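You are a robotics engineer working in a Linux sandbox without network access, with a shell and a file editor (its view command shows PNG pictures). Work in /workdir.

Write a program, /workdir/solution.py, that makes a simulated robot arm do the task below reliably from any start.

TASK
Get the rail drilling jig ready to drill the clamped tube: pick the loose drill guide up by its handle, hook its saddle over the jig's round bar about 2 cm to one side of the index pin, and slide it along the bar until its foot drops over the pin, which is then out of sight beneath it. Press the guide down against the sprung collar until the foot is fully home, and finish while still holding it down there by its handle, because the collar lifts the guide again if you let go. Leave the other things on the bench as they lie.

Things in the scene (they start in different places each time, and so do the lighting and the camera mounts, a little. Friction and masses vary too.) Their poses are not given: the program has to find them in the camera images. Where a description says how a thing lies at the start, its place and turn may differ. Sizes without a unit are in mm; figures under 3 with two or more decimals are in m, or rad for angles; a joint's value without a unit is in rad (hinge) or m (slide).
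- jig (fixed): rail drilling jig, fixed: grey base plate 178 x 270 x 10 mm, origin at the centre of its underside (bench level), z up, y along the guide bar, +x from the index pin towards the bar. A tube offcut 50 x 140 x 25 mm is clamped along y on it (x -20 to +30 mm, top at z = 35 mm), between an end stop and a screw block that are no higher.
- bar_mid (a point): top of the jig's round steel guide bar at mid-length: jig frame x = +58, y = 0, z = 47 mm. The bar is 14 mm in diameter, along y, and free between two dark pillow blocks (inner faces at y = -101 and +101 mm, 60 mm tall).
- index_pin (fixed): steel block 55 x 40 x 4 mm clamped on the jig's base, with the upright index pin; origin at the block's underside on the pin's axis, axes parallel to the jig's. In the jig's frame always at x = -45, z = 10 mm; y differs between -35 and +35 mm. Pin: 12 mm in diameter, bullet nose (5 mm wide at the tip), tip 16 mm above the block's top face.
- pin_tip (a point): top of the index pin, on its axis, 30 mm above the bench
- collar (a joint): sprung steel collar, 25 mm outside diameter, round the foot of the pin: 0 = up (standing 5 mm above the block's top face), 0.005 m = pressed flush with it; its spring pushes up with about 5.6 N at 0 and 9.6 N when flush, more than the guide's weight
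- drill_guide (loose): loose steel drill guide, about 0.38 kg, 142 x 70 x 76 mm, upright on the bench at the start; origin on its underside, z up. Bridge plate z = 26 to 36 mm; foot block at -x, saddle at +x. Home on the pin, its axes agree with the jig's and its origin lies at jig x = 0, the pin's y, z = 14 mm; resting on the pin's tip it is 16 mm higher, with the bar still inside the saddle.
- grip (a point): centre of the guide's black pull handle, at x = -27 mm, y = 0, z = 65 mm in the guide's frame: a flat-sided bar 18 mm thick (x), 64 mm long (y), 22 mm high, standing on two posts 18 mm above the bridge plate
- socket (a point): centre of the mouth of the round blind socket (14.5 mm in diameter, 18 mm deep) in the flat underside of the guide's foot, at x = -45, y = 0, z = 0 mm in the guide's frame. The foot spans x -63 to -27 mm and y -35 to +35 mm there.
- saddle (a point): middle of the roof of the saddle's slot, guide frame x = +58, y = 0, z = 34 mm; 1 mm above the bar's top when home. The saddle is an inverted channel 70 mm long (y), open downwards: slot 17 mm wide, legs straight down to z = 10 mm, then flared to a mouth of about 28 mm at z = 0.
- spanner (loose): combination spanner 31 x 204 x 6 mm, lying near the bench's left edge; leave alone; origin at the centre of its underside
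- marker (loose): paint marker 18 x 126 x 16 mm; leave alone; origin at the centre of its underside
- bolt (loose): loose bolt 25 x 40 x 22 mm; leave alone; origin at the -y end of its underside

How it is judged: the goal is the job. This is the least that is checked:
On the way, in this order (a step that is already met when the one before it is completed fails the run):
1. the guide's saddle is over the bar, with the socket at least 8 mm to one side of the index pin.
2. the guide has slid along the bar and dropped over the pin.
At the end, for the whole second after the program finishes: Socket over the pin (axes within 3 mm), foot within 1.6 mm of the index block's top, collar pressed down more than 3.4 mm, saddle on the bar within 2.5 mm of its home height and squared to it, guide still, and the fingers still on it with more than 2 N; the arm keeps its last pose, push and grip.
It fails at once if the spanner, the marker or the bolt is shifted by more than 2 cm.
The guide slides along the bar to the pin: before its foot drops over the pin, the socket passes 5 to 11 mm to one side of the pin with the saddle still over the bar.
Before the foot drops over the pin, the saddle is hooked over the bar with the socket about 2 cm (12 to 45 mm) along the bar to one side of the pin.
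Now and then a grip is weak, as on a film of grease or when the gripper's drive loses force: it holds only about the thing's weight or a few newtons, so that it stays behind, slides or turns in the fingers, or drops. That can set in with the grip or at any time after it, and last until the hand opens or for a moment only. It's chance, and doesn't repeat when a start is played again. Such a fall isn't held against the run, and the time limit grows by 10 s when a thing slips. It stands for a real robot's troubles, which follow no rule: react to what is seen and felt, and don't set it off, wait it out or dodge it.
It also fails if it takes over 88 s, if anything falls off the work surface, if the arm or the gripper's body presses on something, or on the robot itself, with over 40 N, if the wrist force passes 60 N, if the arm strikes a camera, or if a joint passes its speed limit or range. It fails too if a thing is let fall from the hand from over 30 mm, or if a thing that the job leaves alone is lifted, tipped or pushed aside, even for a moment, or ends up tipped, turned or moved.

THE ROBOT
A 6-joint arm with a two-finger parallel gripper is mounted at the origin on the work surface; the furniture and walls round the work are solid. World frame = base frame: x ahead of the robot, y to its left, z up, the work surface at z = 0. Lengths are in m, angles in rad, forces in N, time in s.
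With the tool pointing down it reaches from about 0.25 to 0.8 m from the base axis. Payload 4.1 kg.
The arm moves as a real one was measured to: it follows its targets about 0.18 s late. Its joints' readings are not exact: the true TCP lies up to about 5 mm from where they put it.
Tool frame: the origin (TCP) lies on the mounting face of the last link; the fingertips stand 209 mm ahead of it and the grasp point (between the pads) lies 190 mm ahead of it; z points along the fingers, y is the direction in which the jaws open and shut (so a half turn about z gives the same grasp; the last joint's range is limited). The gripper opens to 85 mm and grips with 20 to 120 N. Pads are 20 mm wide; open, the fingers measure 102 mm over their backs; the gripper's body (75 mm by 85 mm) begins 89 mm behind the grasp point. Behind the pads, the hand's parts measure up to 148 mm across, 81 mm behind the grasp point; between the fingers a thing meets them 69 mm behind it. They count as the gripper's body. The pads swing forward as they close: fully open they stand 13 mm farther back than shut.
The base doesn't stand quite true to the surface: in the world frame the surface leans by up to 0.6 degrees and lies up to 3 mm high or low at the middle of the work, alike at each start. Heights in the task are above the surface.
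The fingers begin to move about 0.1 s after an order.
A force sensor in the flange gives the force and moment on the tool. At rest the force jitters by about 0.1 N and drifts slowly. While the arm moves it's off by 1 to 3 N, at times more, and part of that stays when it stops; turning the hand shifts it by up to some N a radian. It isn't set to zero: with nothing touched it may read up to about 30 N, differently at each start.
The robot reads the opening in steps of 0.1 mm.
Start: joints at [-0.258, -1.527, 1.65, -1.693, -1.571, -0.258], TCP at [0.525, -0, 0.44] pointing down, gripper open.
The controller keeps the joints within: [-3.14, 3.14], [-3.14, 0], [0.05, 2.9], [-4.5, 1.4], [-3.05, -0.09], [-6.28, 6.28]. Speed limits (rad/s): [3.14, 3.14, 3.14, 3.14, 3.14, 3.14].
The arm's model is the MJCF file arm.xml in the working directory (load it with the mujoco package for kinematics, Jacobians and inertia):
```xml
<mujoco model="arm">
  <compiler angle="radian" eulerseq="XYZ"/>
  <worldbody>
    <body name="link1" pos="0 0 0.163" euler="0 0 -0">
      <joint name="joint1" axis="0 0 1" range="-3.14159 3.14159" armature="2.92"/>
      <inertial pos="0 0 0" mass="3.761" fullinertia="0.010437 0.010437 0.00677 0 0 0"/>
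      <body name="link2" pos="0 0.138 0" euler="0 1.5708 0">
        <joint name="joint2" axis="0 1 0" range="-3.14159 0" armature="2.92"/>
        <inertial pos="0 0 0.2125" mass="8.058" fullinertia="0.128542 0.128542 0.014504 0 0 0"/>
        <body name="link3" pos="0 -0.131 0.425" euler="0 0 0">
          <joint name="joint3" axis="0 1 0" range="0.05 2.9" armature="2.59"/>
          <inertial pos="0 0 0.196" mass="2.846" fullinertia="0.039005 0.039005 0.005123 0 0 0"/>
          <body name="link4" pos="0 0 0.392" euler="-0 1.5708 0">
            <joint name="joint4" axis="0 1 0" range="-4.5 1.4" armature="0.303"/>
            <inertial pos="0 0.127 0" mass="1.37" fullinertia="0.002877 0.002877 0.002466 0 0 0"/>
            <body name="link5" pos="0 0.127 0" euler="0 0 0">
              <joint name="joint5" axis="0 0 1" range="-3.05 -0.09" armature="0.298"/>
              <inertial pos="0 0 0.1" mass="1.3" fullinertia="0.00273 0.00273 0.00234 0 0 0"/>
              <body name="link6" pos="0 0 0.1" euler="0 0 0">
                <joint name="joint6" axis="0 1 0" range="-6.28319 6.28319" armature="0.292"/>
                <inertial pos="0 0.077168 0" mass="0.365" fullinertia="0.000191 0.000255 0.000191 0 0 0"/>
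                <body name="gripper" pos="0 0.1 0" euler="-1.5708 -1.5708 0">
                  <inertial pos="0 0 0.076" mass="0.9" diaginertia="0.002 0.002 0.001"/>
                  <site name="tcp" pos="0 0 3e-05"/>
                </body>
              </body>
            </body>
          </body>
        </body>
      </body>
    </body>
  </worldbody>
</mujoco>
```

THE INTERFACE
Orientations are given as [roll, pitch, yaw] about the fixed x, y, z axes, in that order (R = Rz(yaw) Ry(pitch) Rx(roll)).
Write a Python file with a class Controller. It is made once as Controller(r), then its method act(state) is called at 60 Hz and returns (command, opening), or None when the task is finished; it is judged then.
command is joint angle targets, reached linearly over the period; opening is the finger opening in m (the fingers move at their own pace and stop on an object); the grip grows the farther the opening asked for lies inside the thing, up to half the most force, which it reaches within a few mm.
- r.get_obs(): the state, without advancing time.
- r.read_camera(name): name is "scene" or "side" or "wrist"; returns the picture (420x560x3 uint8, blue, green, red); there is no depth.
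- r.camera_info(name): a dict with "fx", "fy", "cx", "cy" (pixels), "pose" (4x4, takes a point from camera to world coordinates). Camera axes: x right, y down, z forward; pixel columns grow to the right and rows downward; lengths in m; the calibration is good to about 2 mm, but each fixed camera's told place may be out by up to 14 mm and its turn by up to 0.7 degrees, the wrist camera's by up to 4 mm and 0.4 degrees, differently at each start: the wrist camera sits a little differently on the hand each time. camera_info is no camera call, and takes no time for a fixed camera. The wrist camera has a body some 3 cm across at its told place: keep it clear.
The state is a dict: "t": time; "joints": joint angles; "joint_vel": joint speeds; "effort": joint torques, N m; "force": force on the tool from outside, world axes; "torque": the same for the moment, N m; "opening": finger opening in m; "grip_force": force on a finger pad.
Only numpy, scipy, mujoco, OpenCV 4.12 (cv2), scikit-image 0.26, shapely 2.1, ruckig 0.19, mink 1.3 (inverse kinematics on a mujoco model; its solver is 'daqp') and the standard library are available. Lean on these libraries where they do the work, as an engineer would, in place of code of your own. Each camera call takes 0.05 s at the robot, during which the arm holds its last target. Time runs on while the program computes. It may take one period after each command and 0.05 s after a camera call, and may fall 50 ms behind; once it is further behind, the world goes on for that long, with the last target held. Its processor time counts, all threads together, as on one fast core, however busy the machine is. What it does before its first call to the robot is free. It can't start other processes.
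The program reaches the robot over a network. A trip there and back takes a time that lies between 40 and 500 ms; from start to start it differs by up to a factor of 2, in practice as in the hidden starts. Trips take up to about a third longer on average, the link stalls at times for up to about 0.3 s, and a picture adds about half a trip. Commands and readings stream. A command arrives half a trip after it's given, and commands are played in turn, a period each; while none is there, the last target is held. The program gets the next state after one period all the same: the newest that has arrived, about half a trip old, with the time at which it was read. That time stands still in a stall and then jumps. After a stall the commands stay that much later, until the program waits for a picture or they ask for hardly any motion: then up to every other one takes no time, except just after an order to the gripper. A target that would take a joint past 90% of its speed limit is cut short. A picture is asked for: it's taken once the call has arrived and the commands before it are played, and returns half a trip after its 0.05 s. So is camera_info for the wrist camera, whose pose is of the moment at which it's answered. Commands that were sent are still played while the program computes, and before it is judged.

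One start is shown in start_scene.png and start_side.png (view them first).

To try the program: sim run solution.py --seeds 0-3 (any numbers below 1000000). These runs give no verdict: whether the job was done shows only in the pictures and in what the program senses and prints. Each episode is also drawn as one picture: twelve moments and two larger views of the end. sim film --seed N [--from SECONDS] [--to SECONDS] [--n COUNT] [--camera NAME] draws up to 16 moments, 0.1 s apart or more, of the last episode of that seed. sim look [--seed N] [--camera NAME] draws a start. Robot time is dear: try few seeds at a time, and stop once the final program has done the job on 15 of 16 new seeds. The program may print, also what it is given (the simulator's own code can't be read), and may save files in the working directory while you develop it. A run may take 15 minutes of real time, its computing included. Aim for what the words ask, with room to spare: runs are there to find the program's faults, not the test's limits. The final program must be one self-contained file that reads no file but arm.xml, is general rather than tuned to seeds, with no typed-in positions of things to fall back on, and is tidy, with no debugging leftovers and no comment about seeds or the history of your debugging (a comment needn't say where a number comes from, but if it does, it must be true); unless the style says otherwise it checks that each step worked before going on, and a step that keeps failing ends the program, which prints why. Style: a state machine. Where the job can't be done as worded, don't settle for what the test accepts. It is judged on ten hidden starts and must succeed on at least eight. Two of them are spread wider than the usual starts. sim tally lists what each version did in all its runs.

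```bash
cd /workdir; ls -la; cat arm.xml | head -5; sim --help; nproc; python -V
```

View /workdir/start_scene.png

View /workdir/start_side.png

```text
total 588
drwxr-xr-x  3 agent agent   4096 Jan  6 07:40 .
drwxr-xr-x 23 root  root    4096 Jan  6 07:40 ..
-rw-r--r--  1 agent agent   1907 Jan  1  1970 arm.xml
drwxr-xr-x  2 agent agent   4096 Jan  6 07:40 pics
-rw-r--r--  1 agent agent 279552 Jan  1  1970 start_scene.png
-rw-r--r--  1 agent agent 302770 Jan  1  1970 start_side.png
<mujoco model="arm">
  <compiler angle="radian" eulerseq="XYZ"/>
  <worldbody>
    <body name="link1" pos="0 0 0.163" euler="0 0 -0">
      <joint name="joint1" axis="0 0 1" range="-3.14159 3.14159" armature="2.92"/>
usage: sim [-h] {run,look,film,tally} ...

positional arguments:
  {run,look,film,tally}

options:
  -h, --help            show this help message and exit
4
Python 3.13.15
```

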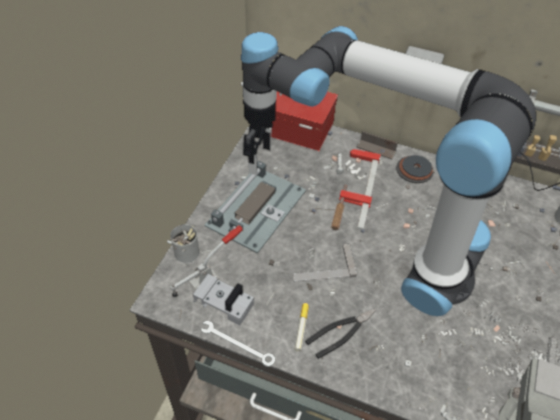

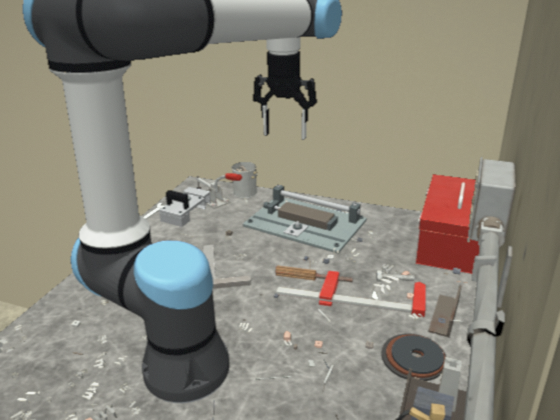

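```bash
cd /workdir; for c in run look film tally; do sim $c --help; done; ls pics; for s in 0 1 2; do sim look --seed $s; done; sim look --seed 0 --camera wrist; ls pics
```

```text
usage: sim run [-h] [--seeds SEEDS] [--film] program

positional arguments:
  program

options:
  -h, --help     show this help message and exit
  --seeds SEEDS
  --film
usage: sim look [-h] [--seed SEED] [--camera CAMERA]

options:
  -h, --help       show this help message and exit
  --seed SEED
  --camera CAMERA
usage: sim film [-h] [--seed SEED] [--from START] [--to STOP] [--n N]
                [--camera CAMERA]

options:
  -h, --help       show this help message and exit
  --seed SEED
  --from START
  --to STOP
  --n N
  --camera CAMERA
usage: sim tally [-h] [program]

positional arguments:
  program

options:
  -h, --help  show this help message and exit
picture: /workdir/pics/look_1.png
picture: /workdir/pics/look_2.png
picture: /workdir/pics/look_3.png
picture: /workdir/pics/look_4.png
look_1.png
look_2.png
look_3.png
look_4.png
```

View /workdir/pics/look_1.png

View /workdir/pics/look_2.png

View /workdir/pics/look_3.png

View /workdir/pics/look_4.png

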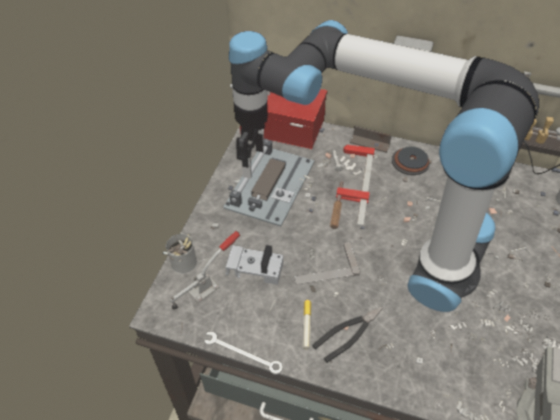

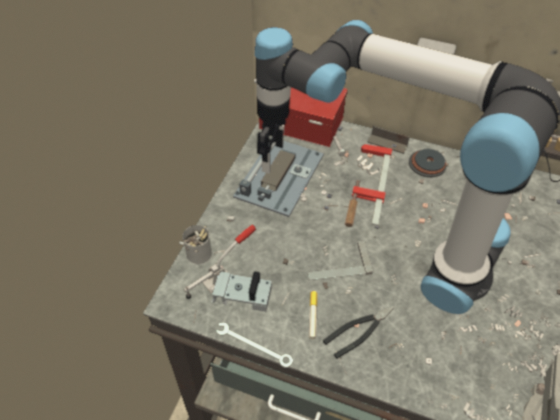

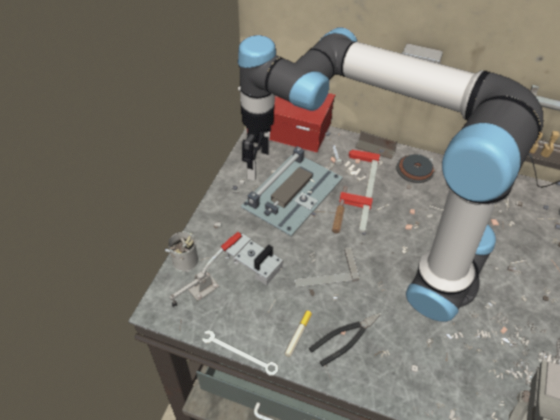

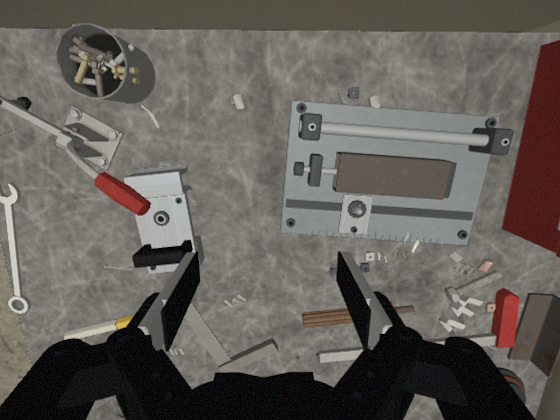

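```bash
cd /workdir; for s in $(seq 1 12); do sim look --seed $s --camera wrist; done >/dev/null; python -c "
import cv2,numpy as np
ims=[cv2.imread(f'pics/look_{i}.png') for i in range(5,17)]
print(ims[0].shape)
cv2.imwrite('m.png',np.vstack([np.hstack(ims[i*3:i*3+3]) for i in range(4)]))"
```

View /workdir/m.png

```text
(420, 560, 3)
```

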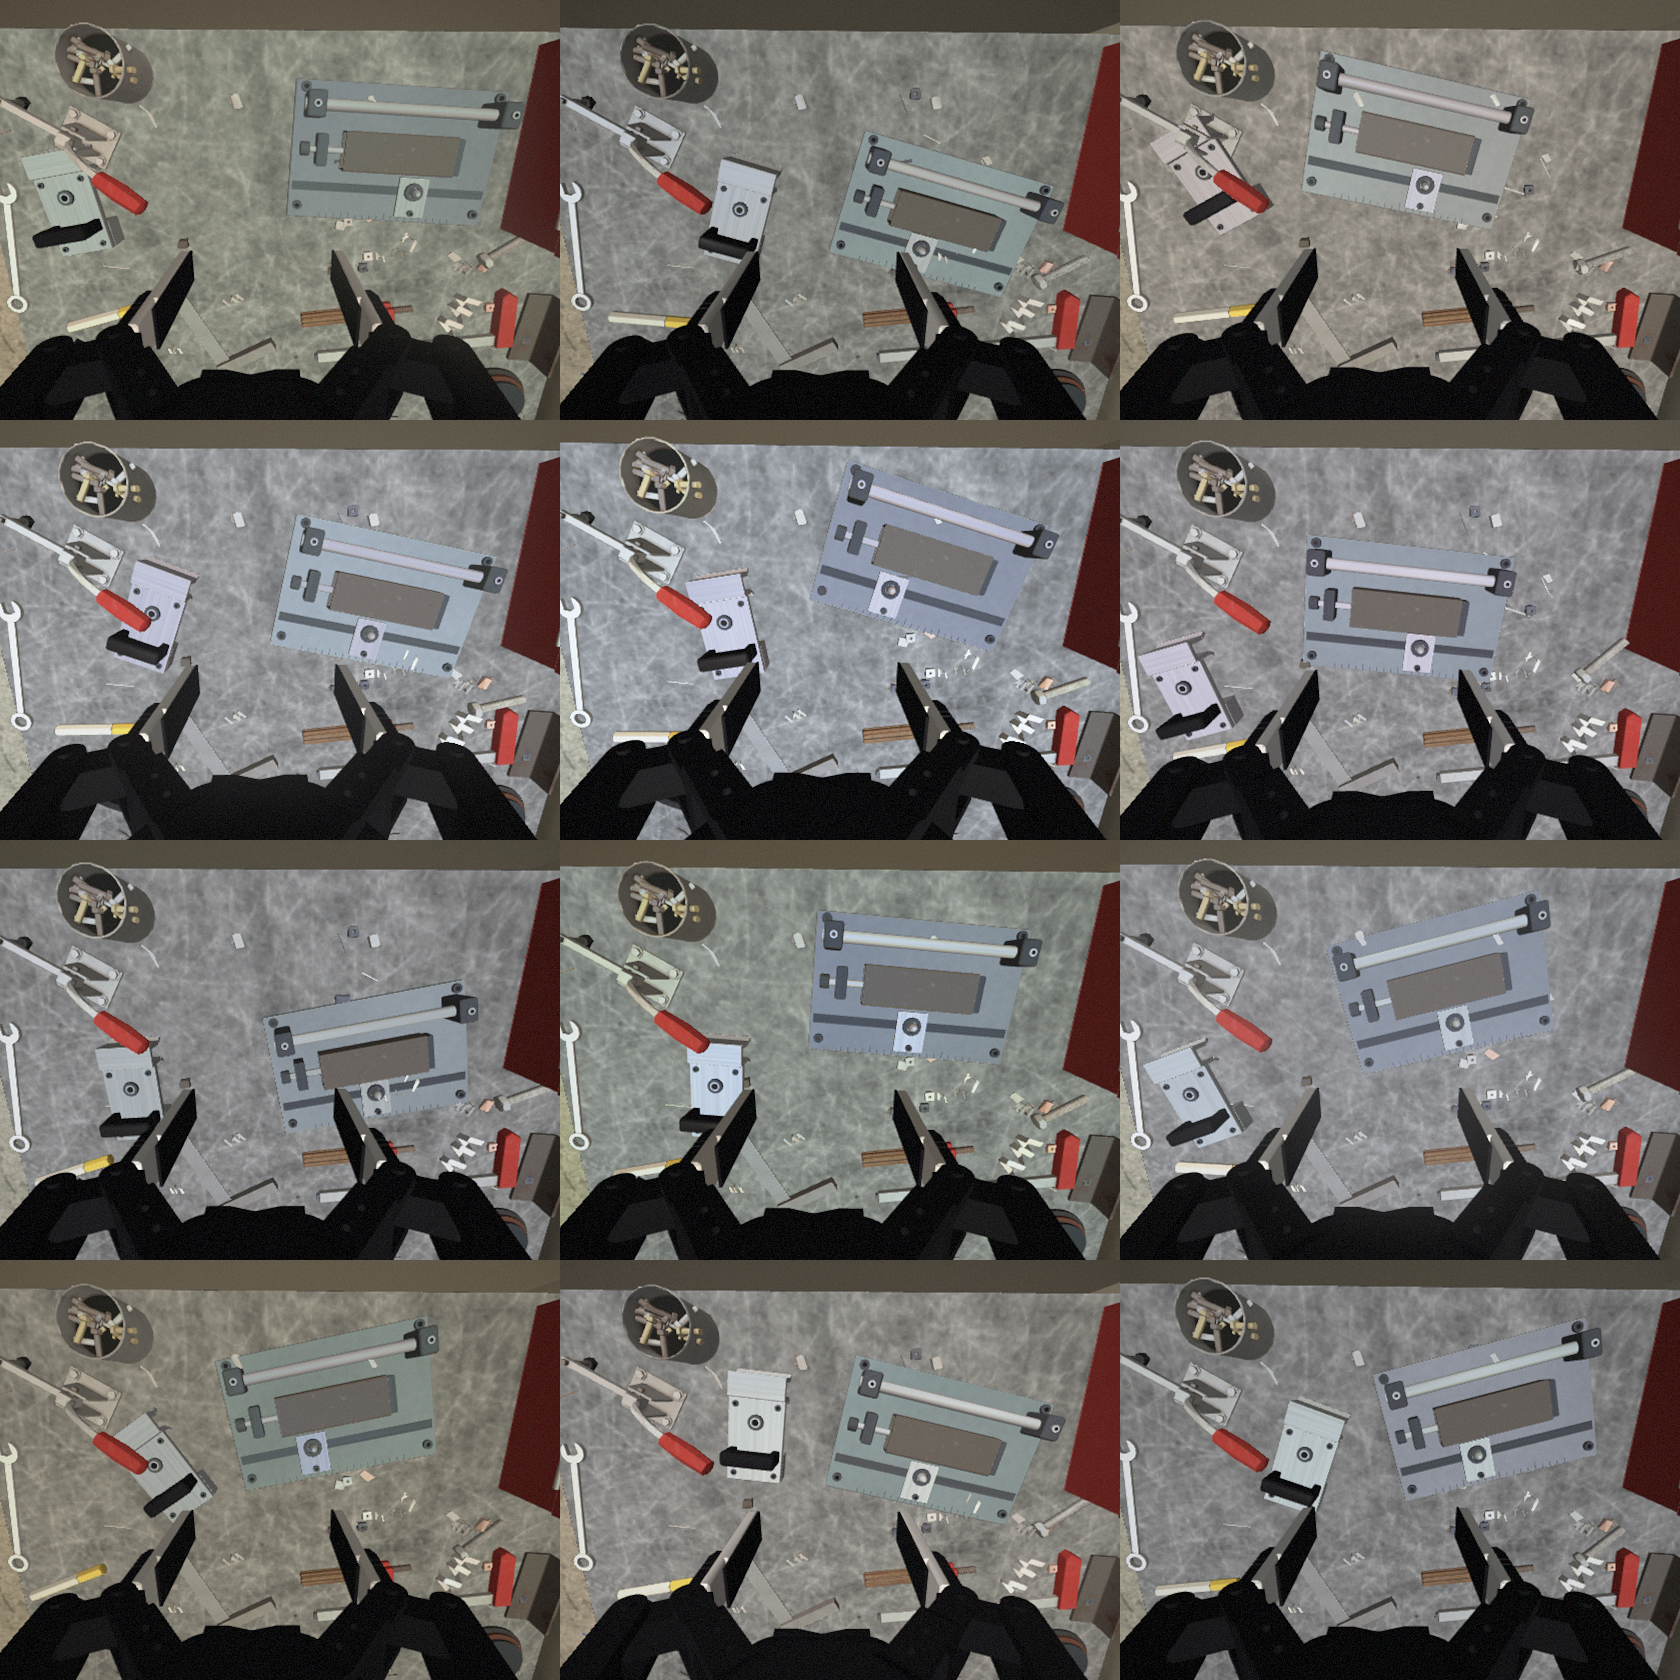

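```bash
cd /workdir; mkdir -p dev data; cat > dev/p0.py <<'E'
import numpy as np, mujoco, pickle, time
np.set_printoptions(precision=4,suppress=True)
class Controller:
    def __init__(s,r):
        s.r=r; s.n=0
        m=mujoco.MjModel.from_xml_path('arm.xml'); d=mujoco.MjData(m)
        o=r.get_obs(); print(o)
        d.qpos[:]=o['joints']; mujoco.mj_kinematics(m,d)
        T=np.eye(4); T[:3,:3]=d.site_xmat[0].reshape(3,3); T[:3,3]=d.site_xpos[0]; print(T)
        for c in ['scene','side','wrist']:
            i=r.camera_info(c); print(c,i, r.get_obs()['t'])
        print(np.linalg.inv(T)@i['pose'])
        s.q=np.array(o['joints'])
    def act(s,st):
        s.n+=1
        if s.n%5==0: print(s.n,st['t'],st['force'])
        if s.n==20: s.r.read_camera('wrist'); print('cam',s.r.get_obs()['t'])
        if s.n>40: return None
        return s.q,0.085
E
sim run dev/p0.py --seeds 0
```

```text
seed 0: ran (3.52 s)
  peaks (forces smoothed over 0.04 s; joint_speed as a share of its limit): {'wrist_N': 0.03, 'joint_speed': 0.0}
  printed:
    {'t': 0.0, 'joints': array([-0.2581, -1.5271,  1.6496, -1.6932, -1.5708, -0.2581]), 'joint_vel': array([ 0.0015, -0.0006, -0.0032, -0.001 , -0.0021,  0.0001]), 'effort': array([ -0.1834, -24.5734, -22.9927,  -2.5424,  -0.0039,   0.0037]), 'force': array([ 2.395 ,  4.2365, -7.0727]), 'torque': array([ 0.0783, -0.0633, -0.0103]), 'grip_force': 0.0, 'opening': 0.08536}
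    [[ 1.      0.     -0.0001  0.525 ]
     [ 0.     -1.      0.     -0.    ]
     [-0.0001 -0.     -1.      0.4396]
     [ 0.      0.      0.      1.    ]]
    scene {'fx': 567.6620045971912, 'fy': 567.6620045971912, 'cx': 275.05922075144565, 'cy': 210.84871782137287, 'pose': array([[-0.95  , -0.2384,  0.2015,  0.1526],
           [-0.312 ,  0.7447, -0.59  ,  0.8928],
           [-0.0094, -0.6234, -0.7819,  1.2548],
           [ 0.    ,  0.    ,  0.    ,  1.    ]])} 0.0
    side {'fx': 538.3723246382272, 'fy': 538.3723246382272, 'cx': 278.00363603256795, 'cy': 201.55454113510436, 'pose': array([[ 0.3205, -0.4532,  0.8318, -0.6163],
           [-0.9467, -0.1245,  0.297 , -0.399 ],
           [-0.031 , -0.8827, -0.4689,  0.6759],
           [ 0.    ,  0.    ,  0.    ,  1.    ]])} 0.0
    wrist {'fx': 308.1987448999455, 'fy': 308.1987448999455, 'cx': 273.81608066785105, 'cy': 210.15184010844595, 'pose': array([[-0.0004, -0.9601, -0.2796,  0.6102],
           [-1.    ,  0.0002,  0.0008, -0.0061],
           [-0.0007,  0.2796, -0.9601,  0.4197],
           [ 0.    ,  0.    ,  0.    ,  1.    ]])} 0.2667
    [[-0.0004 -0.9601 -0.2795  0.0852]
     [ 1.     -0.0002 -0.0008  0.0061]
     [ 0.0007 -0.2795  0.9601  0.0199]
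     [ 0.      0.      0.      1.    ]]
    5 0.3333 [ 2.3315  4.4612 -7.2897]
    10 0.4 [ 2.4843  4.386  -6.9527]
    15 0.4667 [ 2.2244  4.2956 -6.9278]
    20 0.55 [ 2.3028  3.9629 -7.1894]
    cam 1.35
    25 1.4167 [ 2.4251  4.364  -6.9859]
    30 1.5667 [ 2.4469  4.1218 -7.1225]
    35 1.6333 [ 2.2642  4.0655 -6.8821]
    40 1.725 [ 2.3396  4.3907 -7.229 ]
seed 0 drawn, picture: /workdir/pics/film_1_0.png
1 run
```

```bash
cd /workdir; cat > dev/base.py <<'E'
import numpy as np, mujoco, mink, pickle, cv2
from ruckig import Ruckig, InputParameter, OutputParameter, Result
from scipy.spatial.transform import Rotation as Rot
np.set_printoptions(precision=4,suppress=True,linewidth=160)
DT=1/60
def hand_T(p):
    R=(Rot.from_rotvec([p[3],p[4],0])*Rot.from_euler('xz',[np.pi,p[5]])).as_matrix()
    T=np.eye(4); T[:3,:3]=R; T[:3,3]=p[:3]-R[:,2]*0.19; return T
class Base:
    def __init__(s,r):
        s.r=r; s.m=mujoco.MjModel.from_xml_path('arm.xml'); s.d=mujoco.MjData(s.m)
        s.cfg=mink.Configuration(s.m); s.task=mink.FrameTask('tcp','site',1.,1.)
        s.st=r.get_obs(); s.q=np.array(s.st['joints']); s.cfg.update(s.q)
        T=s.fk(s.q); s.p=np.r_[T[:3,3]+T[:3,2]*.19,0,0,0]; s.op=0.085; s.g=s.main(); s.log=[]; s.shots=[]
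    def fk(s,q):
        s.d.qpos[:]=q; mujoco.mj_kinematics(s.m,s.d)
        T=np.eye(4); T[:3,:3]=s.d.site_xmat[0].reshape(3,3); T[:3,3]=s.d.site_xpos[0]; return T
    def ik(s):
        s.task.set_target(mink.SE3.from_matrix(hand_T(s.p)))
        for _ in range(2):
            s.cfg.integrate_inplace(mink.solve_ik(s.cfg,[s.task],1.,'daqp',damping=1e-9),1.)
        s.q=s.cfg.q.copy()
    def move(s,p,v=.25):
        o=Ruckig(6,DT); i=InputParameter(6); out=OutputParameter(6)
        i.current_position=list(s.p); i.target_position=list(p)
        i.max_velocity=[v]*3+[1.4]*3; i.max_acceleration=[.7]*3+[3]*3; i.max_jerk=[5]*3+[20]*3
        while True:
            res=o.update(i,out); out.pass_to_input(i); s.p=np.array(out.new_position); s.ik(); yield
            if res!=Result.Working: break
    def wait(s,t):
        for _ in range(int(t*60)): yield
    def shot(s):
        yield from s.wait(.5)
        im=s.r.read_camera('wrist'); ci=s.r.camera_info('wrist'); o=s.r.get_obs()
        s.shots.append(dict(im=im,ci=ci,T=s.fk(o['joints']),p=s.p.copy(),t=o['t'],st=o))
        print('shot',o['t'],(s.fk(o['joints'])[:3,3]-hand_T(s.p)[:3,3])*1e3,(np.linalg.inv(s.fk(o['joints']))@ci['pose'])[:3,3],o['force'])
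    def act(s,st):
        s.st=st
        try: next(s.g)
        except StopIteration:
            pickle.dump((s.shots,s.log),open(s.name,'wb')); return None
        s.log.append((st,s.p.copy(),s.op))
        return s.q,s.op
E
python - <<'E'
import numpy as np
P=np.array([[-0.0004,-0.9601,-0.2796,0.6102],[-1,0.0002,0.0008,-0.0061],[-0.0007,0.2796,-0.9601,0.4197]])
def bp(u,v,z):
    d=P[:,:3]@[(u-273.8)/308.2,(v-210.15)/308.2,1]; return P[:,3]+d*(z-P[2,3])/d[2]
print(bp(162,218,.04),bp(163,252,.076),bp(357,209,.03),bp(385,170,.03))
E
cat dev/base.py > dev/p1.py; cat >> dev/p1.py <<'E'
class Controller(Base):
    name='data/p1.pkl'
    def main(s):
        yield from s.shot()
        h=np.pi/2
        for p in [(.49,.14,.15,0),(.48,.14,.15,h),(.465,.135,.11,h),(.48,.14,.15,-h),(.54,-.13,.18,-h),(.50,-.11,.11,-h),(.52,-.13,.15,0),(.54,-.13,.18,h),(.50,-.11,.11,h)]:
            yield from s.move(np.r_[p[:3],0,0,p[3]]); yield from s.shot()
E
sim run dev/p1.py --seeds 0; python -c "
import pickle,cv2,numpy as np
S,_=pickle.load(open('data/p1.pkl','rb'))
ims=[s['im'] for s in S[1:]]
cv2.imwrite('m.png',np.vstack([np.hstack(ims[i*3:i*3+3]) for i in range(3)]))"
```

View /workdir/m.png

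```text
[0.48907969 0.13879227 0.04      ] [0.45740664 0.12824127 0.076     ] [ 0.49826564 -0.11520882  0.03      ] [ 0.54973033 -0.14685767  0.03      ]
seed 0: ran (32.42 s)
  peaks (forces smoothed over 0.04 s; joint_speed as a share of its limit): {'wrist_N': 1.53, 'joint_speed': 0.44}
  printed:
    shot 1.575 [ 0.0207 -0.004  -0.    ] [0.0852 0.0061 0.0199] [ 2.6252  4.3588 -6.9963]
    shot 4.4333 [0.0025 0.0029 0.0007] [0.0852 0.0061 0.0199] [ 1.7957  4.5464 -7.0466]
    shot 7.925 [ 0.0001  0.0008 -0.0043] [0.0852 0.0061 0.0199] [-5.5248 -0.7002 -7.1866]
    shot 10.3333 [ 0.0011 -0.0012 -0.0003] [0.0852 0.0061 0.0199] [-5.2714 -0.919  -7.1001]
    shot 14.9333 [-0.0008  0.0008  0.0027] [0.0852 0.0061 0.0199] [ 7.1614 -3.1055 -7.252 ]
    shot 18.3167 [ 0.0001 -0.0001 -0.0017] [0.0852 0.0061 0.0199] [ 7.3736 -3.9776 -7.5488]
    shot 20.9167 [ 0.0001 -0.0029 -0.0014] [0.0852 0.0061 0.0199] [ 7.37   -2.9526 -6.8583]
    shot 24.5333 [ 0.0007  0.0036 -0.0049] [0.0852 0.0061 0.0199] [ 2.1511  4.0678 -7.3548]
    shot 28.2417 [ 0.0001 -0.0001 -0.0017] [0.0852 0.0061 0.0199] [-5.3536 -0.8064 -7.4999]
    shot 30.9 [ 0.0001 -0.0029 -0.0014] [0.0852 0.0061 0.0199] [-5.2941 -0.8224 -6.8751]
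seed 0 drawn, picture: /workdir/pics/film_2_0.png
1 run
```

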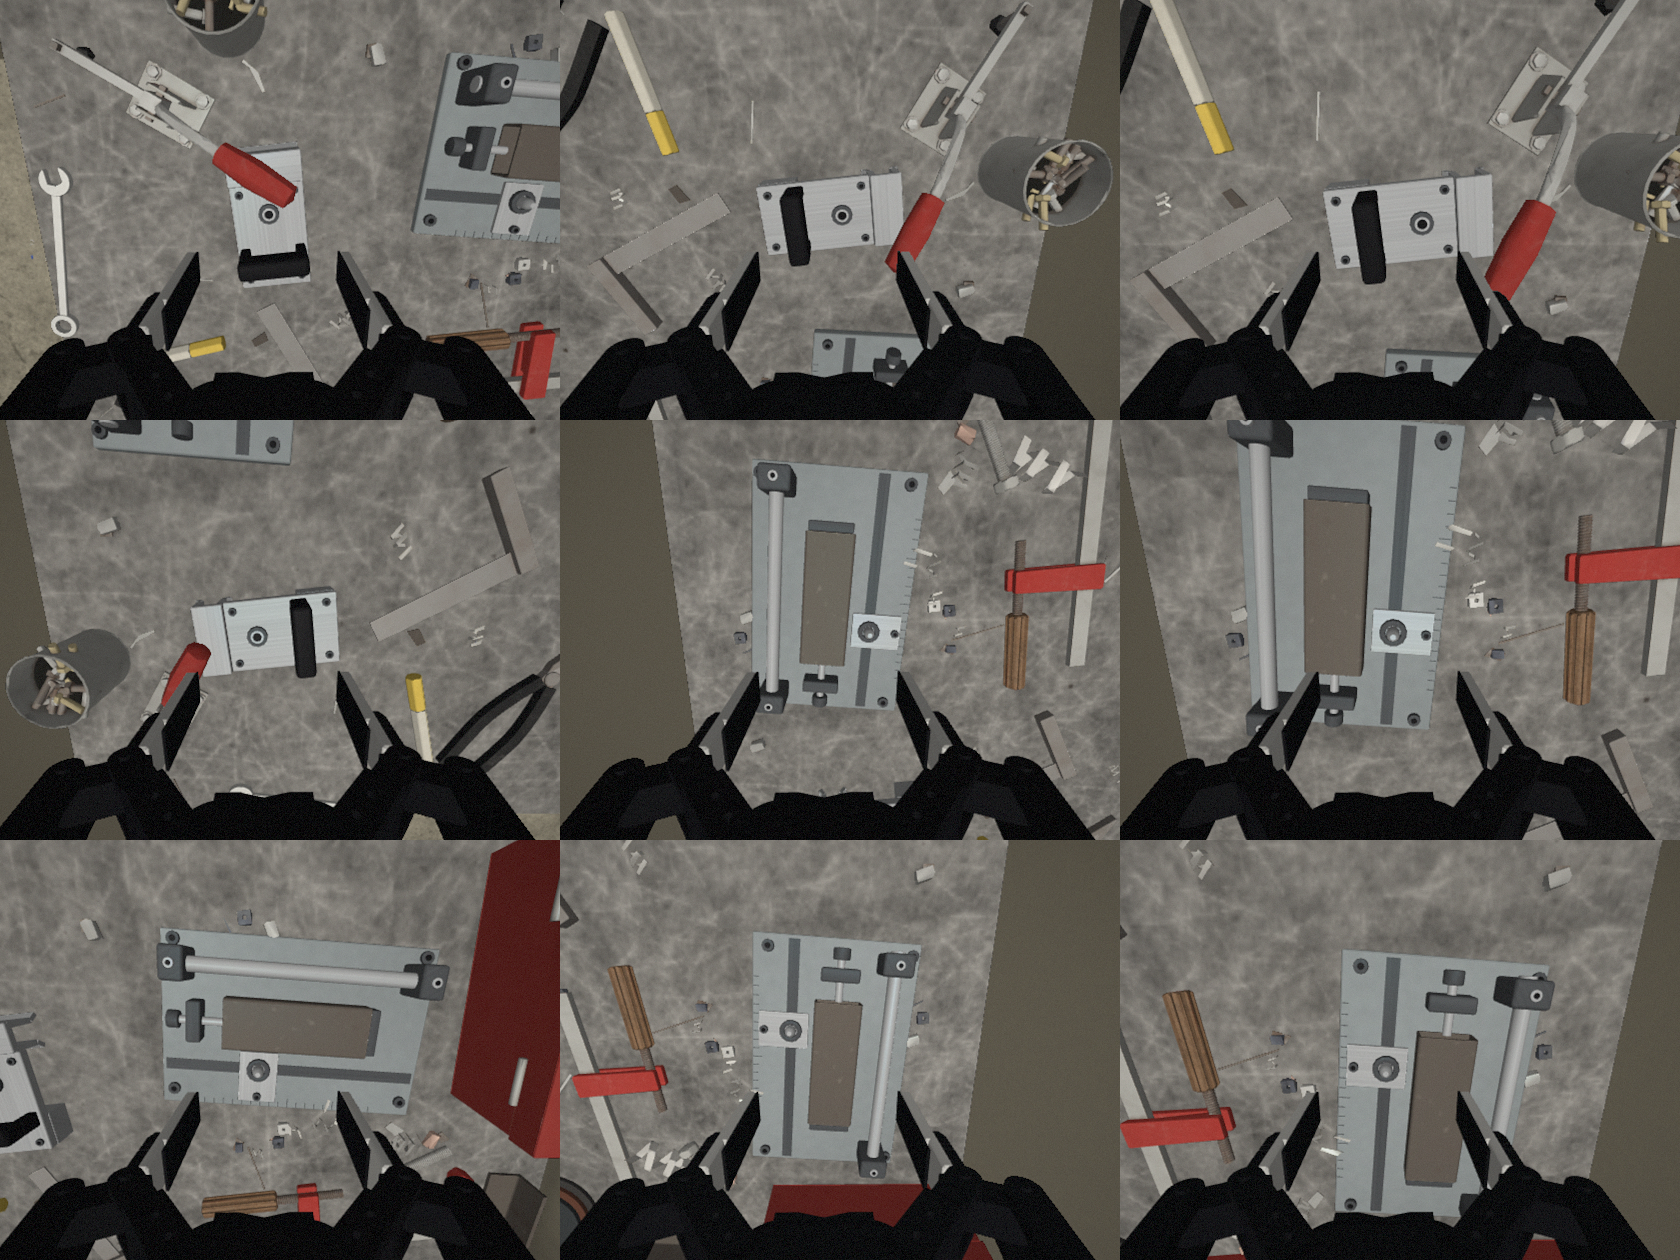

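```bash
cd /workdir; python -c "
import pickle,cv2,numpy as np
S,_=pickle.load(open('data/p1.pkl','rb'))
def cr(i,x,y,w=200,h=150,k=4): return cv2.resize(S[i]['im'][y:y+h,x:x+w],None,fx=k,fy=k,interpolation=cv2.INTER_CUBIC)
cv2.imwrite('m.png',np.vstack([np.hstack([cr(1,170,140),cr(3,190,150)]),np.hstack([cr(4,170,140),cr(7,0,165)])]))
cv2.imwrite('m2.png',np.hstack([cr(6,100,0,260,330,3),cr(9,190,90,260,330,3)]))
"
```

View /workdir/m.png

View /workdir/m2.png

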